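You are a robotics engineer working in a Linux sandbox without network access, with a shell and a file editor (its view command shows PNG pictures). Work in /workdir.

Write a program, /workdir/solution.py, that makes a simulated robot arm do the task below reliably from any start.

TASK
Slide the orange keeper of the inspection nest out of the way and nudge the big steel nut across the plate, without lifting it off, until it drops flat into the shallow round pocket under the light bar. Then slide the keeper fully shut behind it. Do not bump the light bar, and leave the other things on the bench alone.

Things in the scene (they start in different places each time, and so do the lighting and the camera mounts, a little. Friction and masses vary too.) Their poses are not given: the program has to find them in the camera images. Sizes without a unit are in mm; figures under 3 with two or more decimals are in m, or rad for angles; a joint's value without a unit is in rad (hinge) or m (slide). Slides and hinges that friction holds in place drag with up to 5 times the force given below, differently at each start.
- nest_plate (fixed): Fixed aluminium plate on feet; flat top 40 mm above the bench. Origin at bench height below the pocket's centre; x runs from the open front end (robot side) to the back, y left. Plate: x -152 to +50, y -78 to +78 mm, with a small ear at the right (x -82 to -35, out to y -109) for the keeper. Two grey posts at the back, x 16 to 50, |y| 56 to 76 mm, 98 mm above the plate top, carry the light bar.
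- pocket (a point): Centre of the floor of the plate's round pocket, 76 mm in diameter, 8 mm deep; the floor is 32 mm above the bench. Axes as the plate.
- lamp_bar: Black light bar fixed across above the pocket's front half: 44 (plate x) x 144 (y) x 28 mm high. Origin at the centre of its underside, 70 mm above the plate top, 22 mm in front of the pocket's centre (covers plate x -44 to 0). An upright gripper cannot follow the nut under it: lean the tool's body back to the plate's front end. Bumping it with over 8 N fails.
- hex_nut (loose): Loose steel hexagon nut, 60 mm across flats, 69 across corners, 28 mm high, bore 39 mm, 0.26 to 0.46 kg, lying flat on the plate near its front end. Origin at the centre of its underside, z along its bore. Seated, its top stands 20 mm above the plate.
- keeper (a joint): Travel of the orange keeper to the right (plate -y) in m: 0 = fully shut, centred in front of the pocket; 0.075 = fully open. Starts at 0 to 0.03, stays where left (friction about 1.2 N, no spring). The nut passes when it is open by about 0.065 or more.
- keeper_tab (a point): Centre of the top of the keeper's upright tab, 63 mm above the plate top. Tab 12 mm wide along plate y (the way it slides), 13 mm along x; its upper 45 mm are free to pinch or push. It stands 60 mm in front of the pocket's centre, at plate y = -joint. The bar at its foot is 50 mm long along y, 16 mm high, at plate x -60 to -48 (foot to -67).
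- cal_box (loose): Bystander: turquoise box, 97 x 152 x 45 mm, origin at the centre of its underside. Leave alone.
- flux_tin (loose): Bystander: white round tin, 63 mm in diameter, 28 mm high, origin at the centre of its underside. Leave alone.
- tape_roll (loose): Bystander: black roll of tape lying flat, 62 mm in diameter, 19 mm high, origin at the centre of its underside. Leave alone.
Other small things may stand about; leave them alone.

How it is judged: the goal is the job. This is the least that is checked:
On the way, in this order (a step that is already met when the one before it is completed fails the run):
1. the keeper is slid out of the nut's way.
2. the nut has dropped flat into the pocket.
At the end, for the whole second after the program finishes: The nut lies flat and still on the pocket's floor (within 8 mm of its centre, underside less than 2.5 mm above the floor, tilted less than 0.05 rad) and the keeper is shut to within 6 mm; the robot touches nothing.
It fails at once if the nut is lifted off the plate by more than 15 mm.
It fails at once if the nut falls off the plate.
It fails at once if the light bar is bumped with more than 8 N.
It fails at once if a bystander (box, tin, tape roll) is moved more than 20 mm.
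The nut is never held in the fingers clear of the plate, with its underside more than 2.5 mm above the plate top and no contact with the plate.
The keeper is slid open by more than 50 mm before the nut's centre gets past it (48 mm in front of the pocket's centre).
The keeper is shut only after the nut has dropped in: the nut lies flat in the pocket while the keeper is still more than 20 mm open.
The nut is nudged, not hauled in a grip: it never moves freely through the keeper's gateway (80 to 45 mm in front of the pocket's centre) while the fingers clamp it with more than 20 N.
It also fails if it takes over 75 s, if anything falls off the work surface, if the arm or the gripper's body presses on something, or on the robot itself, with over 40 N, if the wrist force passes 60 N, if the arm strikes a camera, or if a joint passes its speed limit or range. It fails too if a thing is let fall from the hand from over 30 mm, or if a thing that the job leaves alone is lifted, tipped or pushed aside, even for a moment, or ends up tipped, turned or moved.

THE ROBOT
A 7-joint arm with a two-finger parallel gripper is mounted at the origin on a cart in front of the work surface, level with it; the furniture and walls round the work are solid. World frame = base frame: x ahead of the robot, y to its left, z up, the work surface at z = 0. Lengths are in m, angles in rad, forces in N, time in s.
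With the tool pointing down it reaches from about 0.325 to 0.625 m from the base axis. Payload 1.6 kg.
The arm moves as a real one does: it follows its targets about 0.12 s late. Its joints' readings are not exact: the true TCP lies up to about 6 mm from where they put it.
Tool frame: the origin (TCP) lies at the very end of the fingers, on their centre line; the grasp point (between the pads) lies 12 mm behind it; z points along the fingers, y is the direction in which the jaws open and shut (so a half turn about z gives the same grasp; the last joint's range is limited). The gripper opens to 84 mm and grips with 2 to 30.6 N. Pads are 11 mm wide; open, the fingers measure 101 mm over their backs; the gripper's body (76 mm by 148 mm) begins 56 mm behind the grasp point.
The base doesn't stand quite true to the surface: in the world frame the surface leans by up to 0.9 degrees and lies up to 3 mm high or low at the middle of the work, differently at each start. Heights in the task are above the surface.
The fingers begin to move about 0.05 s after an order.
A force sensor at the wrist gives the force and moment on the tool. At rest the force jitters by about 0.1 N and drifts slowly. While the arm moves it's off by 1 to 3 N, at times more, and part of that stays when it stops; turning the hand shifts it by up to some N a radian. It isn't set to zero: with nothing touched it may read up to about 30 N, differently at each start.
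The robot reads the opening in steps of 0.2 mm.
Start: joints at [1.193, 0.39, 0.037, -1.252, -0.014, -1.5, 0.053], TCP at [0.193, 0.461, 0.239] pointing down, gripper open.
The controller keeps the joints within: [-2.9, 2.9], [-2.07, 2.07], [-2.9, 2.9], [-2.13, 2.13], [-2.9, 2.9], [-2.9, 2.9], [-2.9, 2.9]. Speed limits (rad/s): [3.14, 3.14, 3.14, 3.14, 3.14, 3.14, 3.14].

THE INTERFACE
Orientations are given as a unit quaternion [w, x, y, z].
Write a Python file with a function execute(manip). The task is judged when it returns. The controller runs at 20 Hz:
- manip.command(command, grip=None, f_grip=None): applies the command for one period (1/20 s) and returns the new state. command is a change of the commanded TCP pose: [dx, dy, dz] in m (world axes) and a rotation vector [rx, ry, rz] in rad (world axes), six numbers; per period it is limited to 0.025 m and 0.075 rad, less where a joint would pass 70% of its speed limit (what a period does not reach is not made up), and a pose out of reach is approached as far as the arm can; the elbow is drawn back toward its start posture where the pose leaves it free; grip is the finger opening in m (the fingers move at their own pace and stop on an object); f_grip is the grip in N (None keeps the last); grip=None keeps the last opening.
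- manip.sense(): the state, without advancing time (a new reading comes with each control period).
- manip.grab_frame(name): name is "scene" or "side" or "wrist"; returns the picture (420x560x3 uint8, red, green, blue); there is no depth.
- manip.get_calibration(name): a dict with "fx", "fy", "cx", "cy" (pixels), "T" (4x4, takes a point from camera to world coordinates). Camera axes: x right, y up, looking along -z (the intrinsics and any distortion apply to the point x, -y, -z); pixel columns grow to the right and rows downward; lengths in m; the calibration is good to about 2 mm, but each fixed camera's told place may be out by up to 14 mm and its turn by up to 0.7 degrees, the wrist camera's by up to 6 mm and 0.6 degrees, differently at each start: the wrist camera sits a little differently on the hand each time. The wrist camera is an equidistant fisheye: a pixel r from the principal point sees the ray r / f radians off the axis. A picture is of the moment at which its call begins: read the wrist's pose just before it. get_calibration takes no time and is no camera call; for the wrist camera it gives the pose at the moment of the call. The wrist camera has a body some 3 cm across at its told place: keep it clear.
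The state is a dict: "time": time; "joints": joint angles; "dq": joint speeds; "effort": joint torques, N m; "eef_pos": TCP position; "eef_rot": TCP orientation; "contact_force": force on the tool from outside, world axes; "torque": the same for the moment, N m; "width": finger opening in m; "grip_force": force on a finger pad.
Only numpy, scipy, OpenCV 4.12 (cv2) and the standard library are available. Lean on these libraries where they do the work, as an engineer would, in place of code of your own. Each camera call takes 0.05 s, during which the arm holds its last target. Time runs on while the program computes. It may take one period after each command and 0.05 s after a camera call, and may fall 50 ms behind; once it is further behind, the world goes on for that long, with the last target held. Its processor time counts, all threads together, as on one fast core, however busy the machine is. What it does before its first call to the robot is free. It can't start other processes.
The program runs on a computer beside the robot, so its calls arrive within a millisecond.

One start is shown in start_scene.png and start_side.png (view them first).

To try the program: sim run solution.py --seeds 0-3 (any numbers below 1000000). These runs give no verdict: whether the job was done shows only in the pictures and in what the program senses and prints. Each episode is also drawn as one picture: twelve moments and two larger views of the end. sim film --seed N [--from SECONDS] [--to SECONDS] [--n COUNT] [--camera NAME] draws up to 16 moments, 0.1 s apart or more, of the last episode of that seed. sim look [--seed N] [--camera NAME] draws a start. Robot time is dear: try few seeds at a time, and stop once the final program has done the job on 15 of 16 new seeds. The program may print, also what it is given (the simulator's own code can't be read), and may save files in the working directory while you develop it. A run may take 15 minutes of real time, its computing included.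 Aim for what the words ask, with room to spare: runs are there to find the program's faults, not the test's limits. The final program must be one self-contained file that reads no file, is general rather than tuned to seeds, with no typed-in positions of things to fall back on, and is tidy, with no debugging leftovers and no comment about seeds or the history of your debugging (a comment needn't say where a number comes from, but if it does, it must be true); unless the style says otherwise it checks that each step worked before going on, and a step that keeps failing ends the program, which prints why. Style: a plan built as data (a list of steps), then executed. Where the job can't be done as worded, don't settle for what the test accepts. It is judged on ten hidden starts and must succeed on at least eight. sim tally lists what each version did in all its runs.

View /workdir/start_scene.png

View /workdir/start_side.png

```bash
cd /workdir; ls -la; sim --help; nproc; python3 -c "import numpy, scipy, cv2; print(numpy.__version__, scipy.__version__, cv2.__version__)"
```

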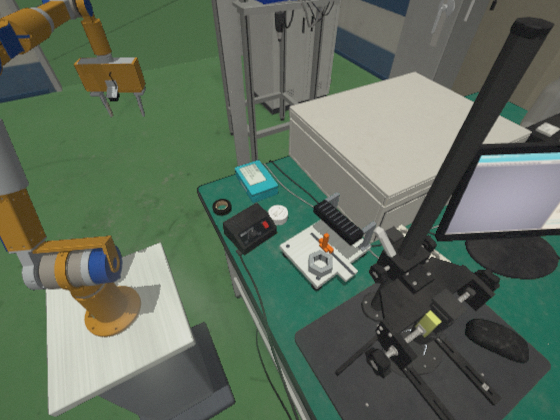

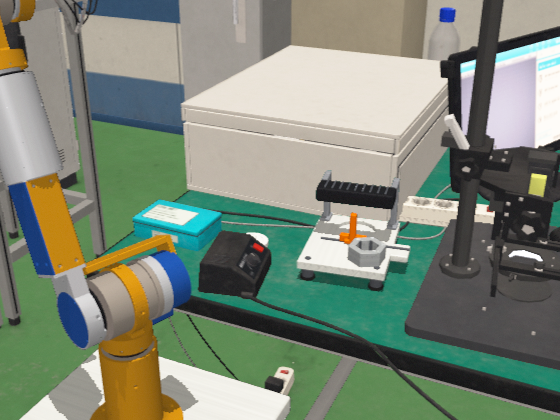

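```text
total 716
drwxr-xr-x  3 agent agent   4096 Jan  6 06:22 .
drwxr-xr-x 23 root  root    4096 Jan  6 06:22 ..
drwxr-xr-x  2 agent agent   4096 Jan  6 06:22 pics
-rw-r--r--  1 agent agent 373892 Jan  1  1970 start_scene.png
-rw-r--r--  1 agent agent 342952 Jan  1  1970 start_side.png
usage: sim [-h] {run,look,film,tally} ...

positional arguments:
  {run,look,film,tally}

options:
  -h, --help            show this help message and exit
4
2.3.5 1.16.1 4.12.0
```

```bash
cd /workdir; for c in run look film tally; do sim $c --help; done; sim tally; ls pics; python3 -c "import matplotlib" ; pip list 2>/dev/null
```

```bash
cd /workdir; for s in 0 1 2 3 4 5; do sim look --seed $s; done; sim look --seed 0 --camera wrist; ls pics
```

```text
usage: sim run [-h] [--seeds SEEDS] [--film] program

positional arguments:
  program

options:
  -h, --help     show this help message and exit
  --seeds SEEDS
  --film
usage: sim look [-h] [--seed SEED] [--camera CAMERA]

options:
  -h, --help       show this help message and exit
  --seed SEED
  --camera CAMERA
usage: sim film [-h] [--seed SEED] [--from START] [--to STOP] [--n N]
                [--camera CAMERA]

options:
  -h, --help       show this help message and exit
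  --seed SEED
  --from START
  --to STOP
  --n N
  --camera CAMERA
usage: sim tally [-h] [program]

positional arguments:
  program

options:
  -h, --help  show this help message and exit
no runs yet
Traceback (most recent call last):
  File "<string>", line 1, in <module>
    import matplotlib
ModuleNotFoundError: No module named 'matplotlib'
```

```text
picture: /workdir/pics/look_1.png
picture: /workdir/pics/look_2.png
picture: /workdir/pics/look_3.png
picture: /workdir/pics/look_4.png
picture: /workdir/pics/look_5.png
picture: /workdir/pics/look_6.png
picture: /workdir/pics/look_7.png
look_1.png
look_2.png
look_3.png
look_4.png
look_5.png
look_6.png
look_7.png
```

```bash
cd /workdir; python3 -c "
import cv2,numpy as np
ims=[cv2.imread(f'pics/look_{i}.png') for i in range(1,8)]
print([i.shape for i in ims])
cv2.imwrite('m.png',np.vstack([np.hstack(ims[0:3]),np.hstack(ims[3:6])]))
"
```

View /workdir/m.png

View /workdir/pics/look_7.png

```text
[(420, 560, 3), (420, 560, 3), (420, 560, 3), (420, 560, 3), (420, 560, 3), (420, 560, 3), (420, 560, 3)]
```

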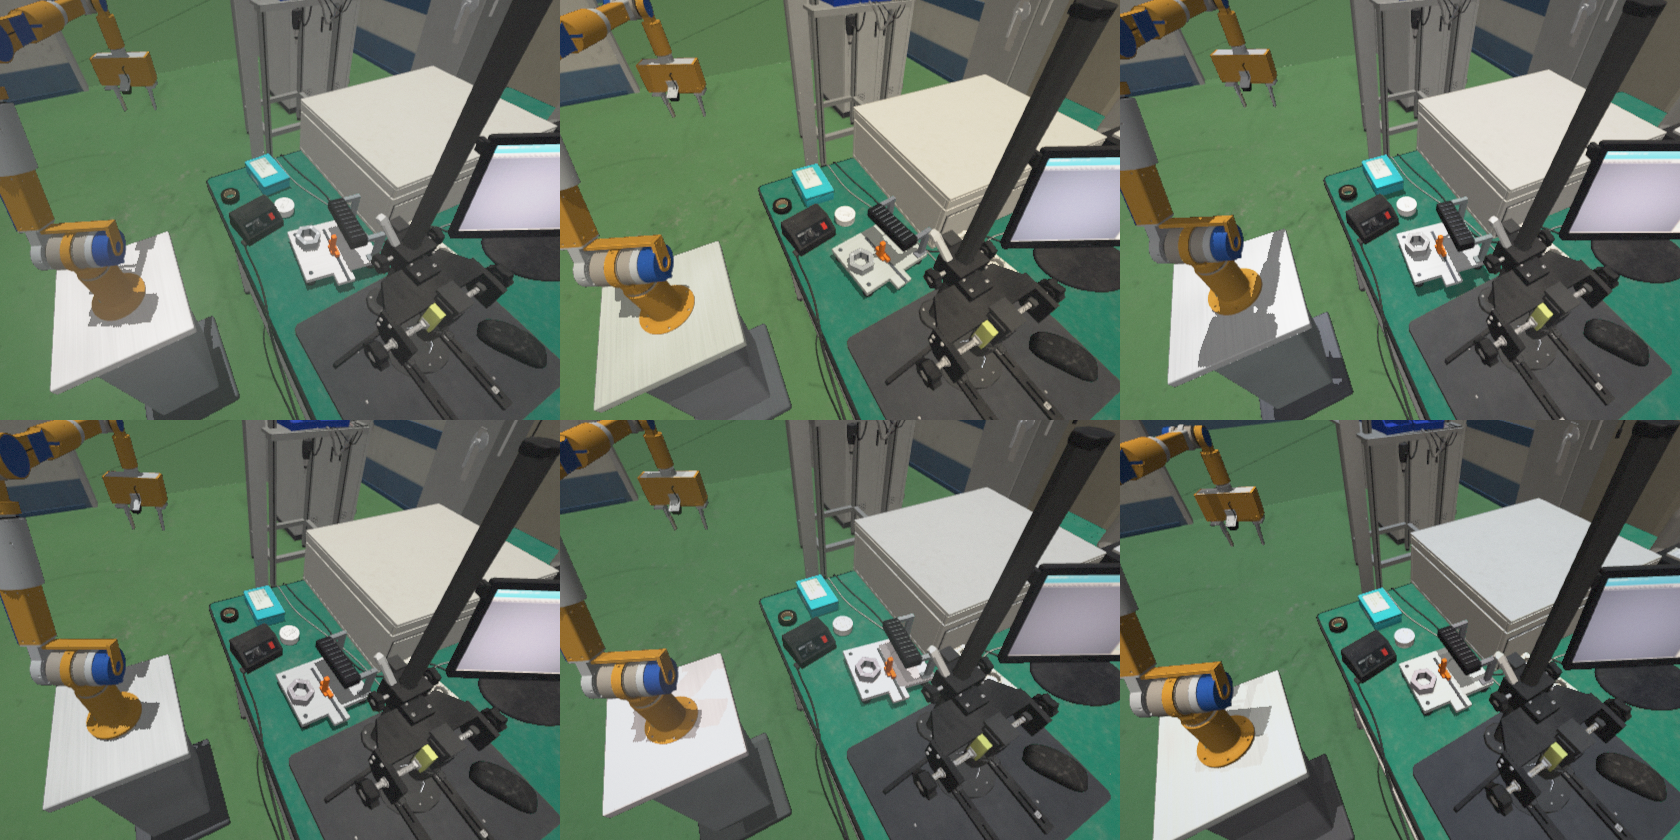

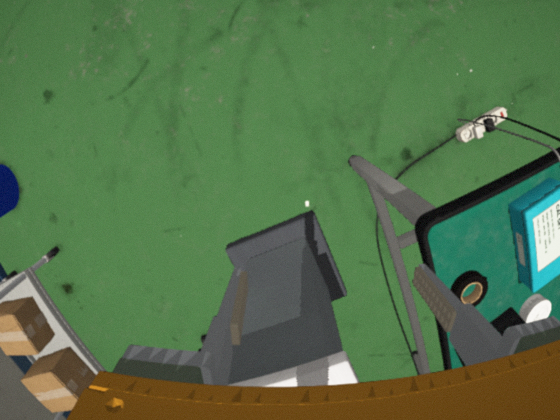

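```bash
cd /workdir; mkdir -p d; cat > probe0.py <<'E'
import numpy as np, pickle, time
def execute(m):
    np.set_printoptions(precision=4,suppress=True)
    s=m.sense(); print(s)
    out={'s':s}
    for n in ('scene','side','wrist'):
        c=m.get_calibration(n); print(n,c)
        out[n]=(m.grab_frame(n),c)
    pickle.dump(out,open('d/p0_%d.pkl'%int(time.time()*1000),'wb'))
E
sim run probe0.py --seeds 0; ls d pics
```

```text
seed 0: ran (1.45 s)
  peaks (forces smoothed over 0.04 s; joint_speed as a share of its limit): {'wrist_N': 0.1, 'joint_speed': 0.01}
  printed:
    {'time': 0.0, 'joints': array([ 1.194 ,  0.3895,  0.0397, -1.2548, -0.0033, -1.4976,  0.0554]), 'dq': array([ 0.004 , -0.0017, -0.0022, -0.0005, -0.0028,  0.0043,  0.0001]), 'effort': array([ -0.1445, -14.1296,  -0.5151,   5.8433,  -0.3059,  -0.0514,
             0.0064]), 'eef_pos': array([0.1883, 0.4631, 0.2371]), 'eef_rot': array([-0.0047,  0.8322,  0.5545, -0.0036]), 'contact_force': array([  4.18  ,   7.8947, -13.2148]), 'torque': array([ 0.1812, -0.2476, -0.0942]), 'grip_force': 0.0, 'width': 0.0845}
    scene {'fx': 299.3690595167973, 'fy': 299.3690595167973, 'cx': 281.30052325192923, 'cy': 205.10074804551382, 'T': array([[ 0.9002,  0.3323, -0.2815,  0.2264],
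           [-0.4342,  0.6364, -0.6375, -0.5108],
           [-0.0327,  0.6961,  0.7172,  0.6998],
           [ 0.    ,  0.    ,  0.    ,  1.    ]])}
    side {'fx': 727.3743189533383, 'fy': 727.3743189533383, 'cx': 269.04647444559765, 'cy': 214.62082407627693, 'T': array([[ 0.4123,  0.4193, -0.8088, -0.5967],
           [-0.9104,  0.1572, -0.3826, -0.478 ],
           [-0.0333,  0.8941,  0.4466,  0.6728],
           [ 0.    ,  0.    ,  0.    ,  1.    ]])}
    wrist {'fx': 325.19226210127806, 'fy': 325.19226210127806, 'cx': 279.114218845188, 'cy': 205.19266354770562, 'T': array([[ 0.9231,  0.3643,  0.1234,  0.1966],
           [-0.3845,  0.8829,  0.2696,  0.5425],
           [-0.0108, -0.2963,  0.955 ,  0.377 ],
           [ 0.    ,  0.    ,  0.    ,  1.    ]])}
1 run
d:
p0_1799216631972.pkl

pics:
look_1.png
look_2.png
look_3.png
look_4.png
look_5.png
look_6.png
look_7.png
```

```bash
cd /workdir; cat > probe1.py <<'E'
import numpy as np, pickle, time
from scipy.spatial.transform import Rotation as Rot
def quat(q): return Rot.from_quat([q[1],q[2],q[3],q[0]])
def tool(yaw,lean): return Rot.from_euler('z',yaw)*Rot.from_euler('y',-lean)*Rot.from_euler('x',np.pi)
def execute(m):
    np.set_printoptions(precision=4,suppress=True)
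    s=m.sense(); log=[]; shots=[]
    st={'p':s['eef_pos'].copy(),'R':quat(s['eef_rot'])}
    def go(p,R,T,grip=None):
        p=np.array(p);n=int(T*20); dp=p-st['p']; dr=(R*st['R'].inv()).as_rotvec()
        u=np.linspace(0,1,n+1); u=u*u*(3-2*u)
        for d in np.diff(u): log.append(m.command(np.r_[dp*d,dr*d],grip=grip))
        st['p']=p;st['R']=R
        for i in range(10): log.append(m.command(np.zeros(6)))
        s=log[-1]; print(s['time'],s['eef_pos']-p,(quat(s['eef_rot'])*R.inv()).as_rotvec(),s['joints'],s['contact_force'],s['width'])
    def shot():
        o={'s':m.sense()}
        for n in ('wrist','scene','side'):
            c=m.get_calibration(n); o[n]=(m.grab_frame(n),c)
        shots.append(o)
    shot()
    go([0.42,0.15,0.27],tool(0.3,0),2.5)
    go([0.47,-0.13,0.22],tool(0,0),2.5); shot()
    go([0.47,-0.13,0.18],tool(0,0.3),1.5,0.03); shot()
    go([0.48,-0.13,0.16],tool(0,0.5),1.5,0.0); shot()
    go([0.50,-0.13,0.16],tool(0,0.75),1.5,0.03); shot()
    go([0.47,-0.08,0.16],tool(-0.8,0.3),1.5,0.03); shot()
    pickle.dump((log,shots),open('d/p1_%d.pkl'%int(time.time()*1000),'wb'))
E
sim run probe1.py --seeds 0; ls d pics
python3 -c "
import pickle,glob,cv2,numpy as np
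log,sh=pickle.load(open(sorted(glob.glob('d/p1*'))[-1],'rb'))
cv2.imwrite('m.png',np.hstack([np.vstack([s[n][0] for s in sh[1:4]]) for n in ('wrist','scene','side')])[...,::-1])
cv2.imwrite('m2.png',np.hstack([np.vstack([s[n][0] for s in sh[4:]]) for n in ('wrist','scene','side')])[...,::-1])
"
```

View /workdir/m.png

View /workdir/m2.png

```text
seed 0: ran (16.2 s)
  peaks (forces smoothed over 0.04 s; joint_speed as a share of its limit): {'wrist_N': 0.46, 'joint_speed': 0.75}
  printed:
    3.15 [ 0.0051 -0.0008  0.0012] [-0.0125 -0.0042  0.0016] [ 0.5477  0.2924 -0.2058 -1.3073  0.0458 -1.548   0.0478] [  4.6347   7.3892 -13.8138] 0.0845
    6.15 [ 0.0055 -0.0013  0.0009] [-0.0127 -0.      0.0015] [-0.1055  0.4113 -0.1655 -1.287   0.0541 -1.4451 -0.2655] [  4.5412   7.6555 -13.4609] 0.0845
    8.3 [ 0.0044 -0.0017  0.0014] [-0.011  -0.0006 -0.0037] [-0.155   0.2216 -0.1299 -1.6718  0.1203 -0.9602 -0.3301] [  4.6674   7.6951 -13.126 ] 0.03
    10.45 [ 0.0045 -0.0017  0.0014] [-0.0101 -0.0009 -0.0059] [-0.2026  0.1608 -0.1048 -1.8571  0.2461 -0.6539 -0.4584] [  4.3266   7.6892 -12.9621] 0.0005
    12.6 [ 0.0044 -0.0019  0.0014] [-0.0107 -0.0003 -0.0066] [-0.3231  0.1214 -0.0282 -1.9947  0.6599 -0.3765 -0.8863] [  4.633    7.8124 -12.8929] 0.03
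    14.75 [ 0.0048 -0.0017  0.0009] [-0.0079  0.0032  0.0034] [ 0.2119  0.2843 -0.253  -1.7014 -0.178  -0.9578  0.859 ] [  4.187   7.111 -13.304] 0.03
seed 0 drawn, picture: /workdir/pics/film_2_0.png
1 run
d:
p0_1799216631972.pkl
p1_1799216716043.pkl

pics:
film_2_0.png
look_1.png
look_2.png
look_3.png
look_4.png
look_5.png
look_6.png
look_7.png
```

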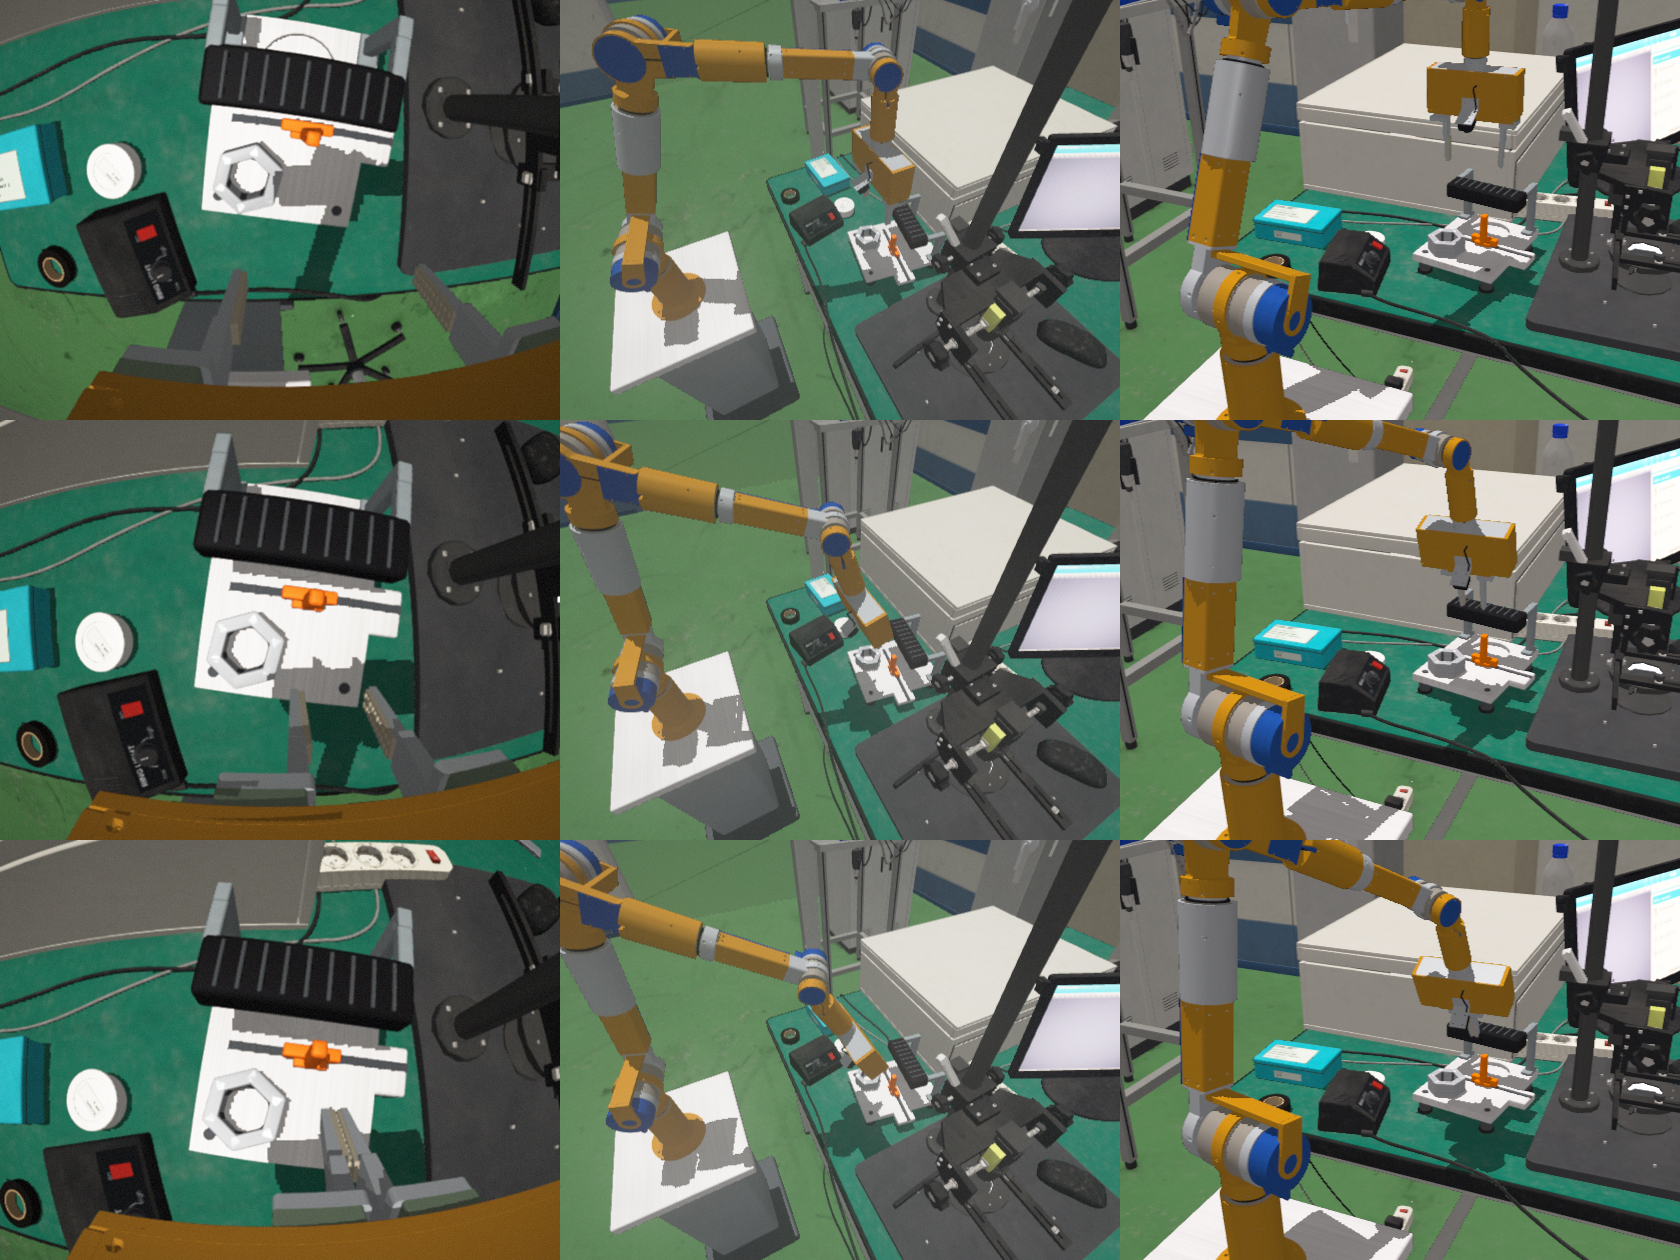

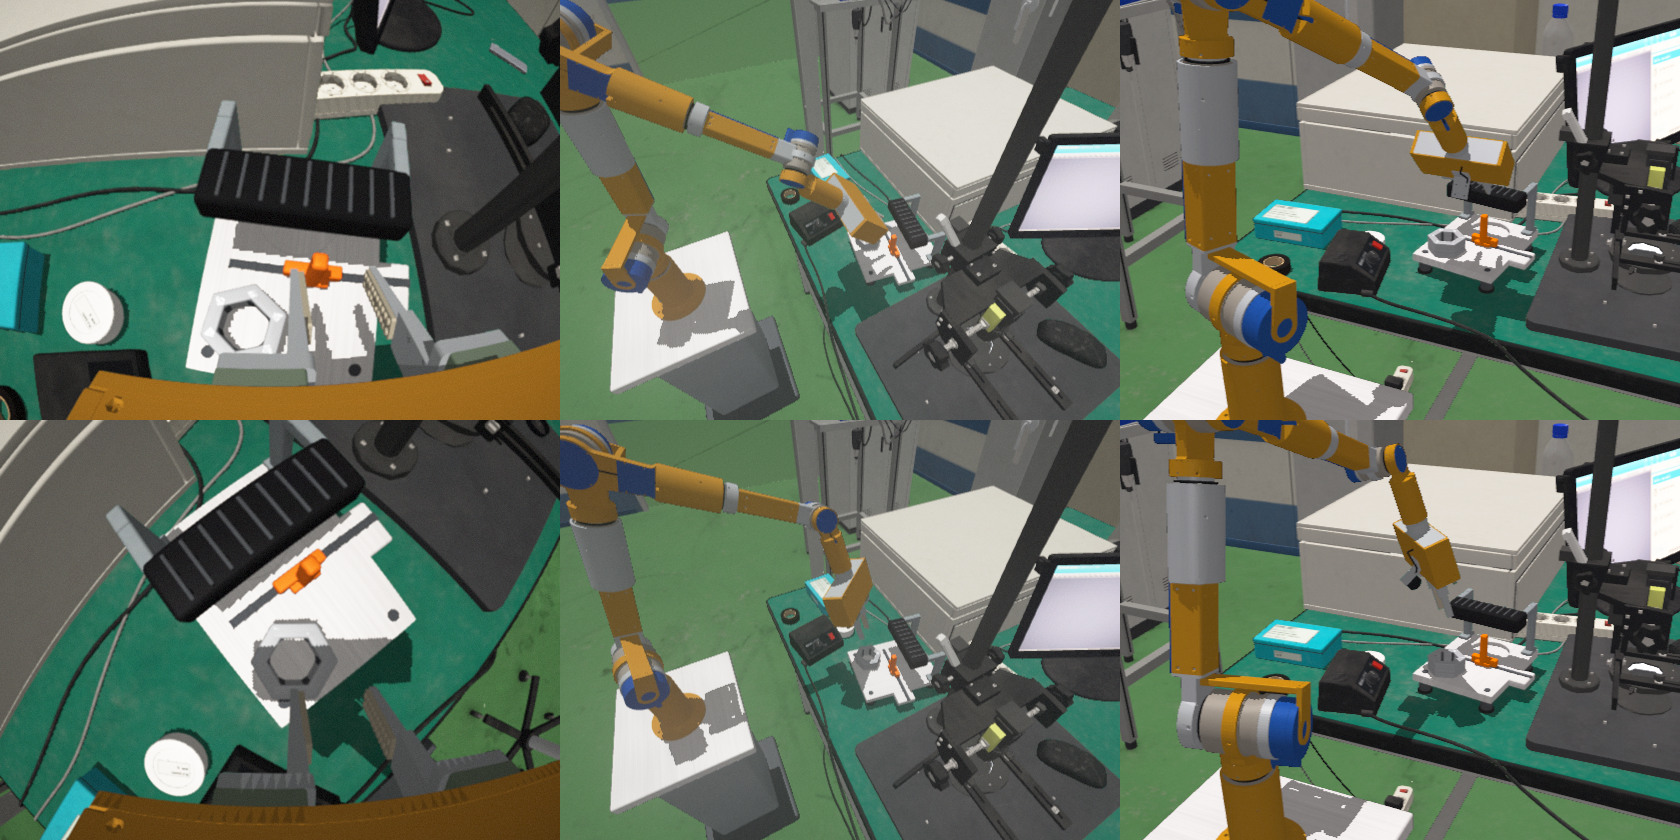

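```bash
cd /workdir; python3 -c "
import pickle,glob,cv2,numpy as np
log,sh=pickle.load(open(sorted(glob.glob('d/p1*'))[-1],'rb'))
def z(im,x,y,w,h,k): return cv2.resize(im[y:y+h,x:x+w],None,fx=k,fy=k,interpolation=cv2.INTER_CUBIC)
a=[z(sh[1]['side'][0],280,40,150,150,4),z(sh[5]['side'][0],240,70,150,150,4),z(sh[1]['scene'][0],260,100,100,100,6)]
b=[z(sh[2]['side'][0],280,150,150,150,4),z(sh[0]['scene'][0],70,30,100,100,6),z(sh[4]['side'][0],270,100,150,150,4)]
cv2.imwrite('m.png',np.vstack([np.hstack(a),np.hstack(b)])[...,::-1])
cv2.imwrite('m2.png',np.hstack([z(sh[2]['wrist'][0],180,60,250,330,3.5),z(sh[3]['wrist'][0],180,60,250,330,3.5)])[...,::-1])
"
cat > kin.py <<'E'
import pickle,glob,numpy as np
from scipy.spatial.transform import Rotation as Rot
from scipy.optimize import least_squares
np.set_printoptions(precision=4,suppress=True)
log,sh=pickle.load(open(sorted(glob.glob('d/p1*'))[-1],'rb'))
Q=np.array([s['joints'] for s in log]);P=np.array([s['eef_pos'] for s in log]);R=Rot.from_quat(np.array([s['eef_rot'] for s in log])[:,[1,2,3,0]])
import itertools
best=[]
for sg in itertools.product([1,-1],repeat=7):
    r=Rot.identity(len(Q));Rs=[]
    for i,a in enumerate('zyzyzyz'):
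        r=r*Rot.from_euler(a,sg[i]*Q[:,i]);Rs.append(r)
    d=r.inv()*R; e=(d*d.mean().inv()).magnitude().max()
    best.append((e,sg,d.mean().as_rotvec(),Rs))
best.sort(key=lambda t:t[0]);print([b[:3] for b in best[:3]])
Rs=best[0][3]
A=np.stack([np.tile([0,0,1.],(len(Q),1)),Rs[1].apply([0,0,1]),Rs[3].apply([0,0,1]),Rs[5].apply([0,0,1])],-1).reshape(-1,4)
x=np.linalg.lstsq(A,P.ravel(),rcond=None)[0];print(x,np.abs(A@x-P.ravel()).max())
for s in sh:
    T=s['wrist'][1]['T'];r=Rot.from_quat(s['s']['eef_rot'][[1,2,3,0]]).as_matrix()
    print(r.T@(T[:3,3]-s['s']['eef_pos']),(r.T@T[:3,:3]).ravel())
E
python3 kin.py
```

View /workdir/m.png

View /workdir/m2.png

```text
[(np.float64(7.454941083608918e-16), (1, 1, 1, -1, 1, -1, 1), array([0.    , 0.    , 3.1416])), (np.float64(0.3770023708922298), (1, 1, -1, -1, 1, -1, 1), array([ 0.015 ,  0.1814, -2.8664])), (np.float64(0.4821428075230502), (1, -1, 1, -1, 1, -1, 1), array([ 0.7422, -0.0523,  3.0492]))]
[0.2982 0.2474 0.3849 0.2496] 0.028863553525027563
[ 0.0764 -0.0242 -0.1396] [-0.      0.9553  0.2957  1.      0.0003 -0.0011 -0.0011  0.2957 -0.9553]
[ 0.0764 -0.0242 -0.1397] [-0.      0.9553  0.2957  1.      0.0003 -0.0011 -0.0011  0.2957 -0.9553]
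[ 0.0764 -0.0242 -0.1397] [-0.      0.9553  0.2957  1.      0.0003 -0.0011 -0.0011  0.2957 -0.9553]
[ 0.0764 -0.0242 -0.1397] [-0.      0.9553  0.2957  1.      0.0003 -0.001  -0.0011  0.2957 -0.9553]
[ 0.0764 -0.0242 -0.1397] [-0.      0.9553  0.2957  1.      0.0003 -0.0011 -0.0011  0.2957 -0.9553]
[ 0.0764 -0.0242 -0.1396] [-0.      0.9553  0.2957  1.      0.0003 -0.0011 -0.0011  0.2957 -0.9553]
```

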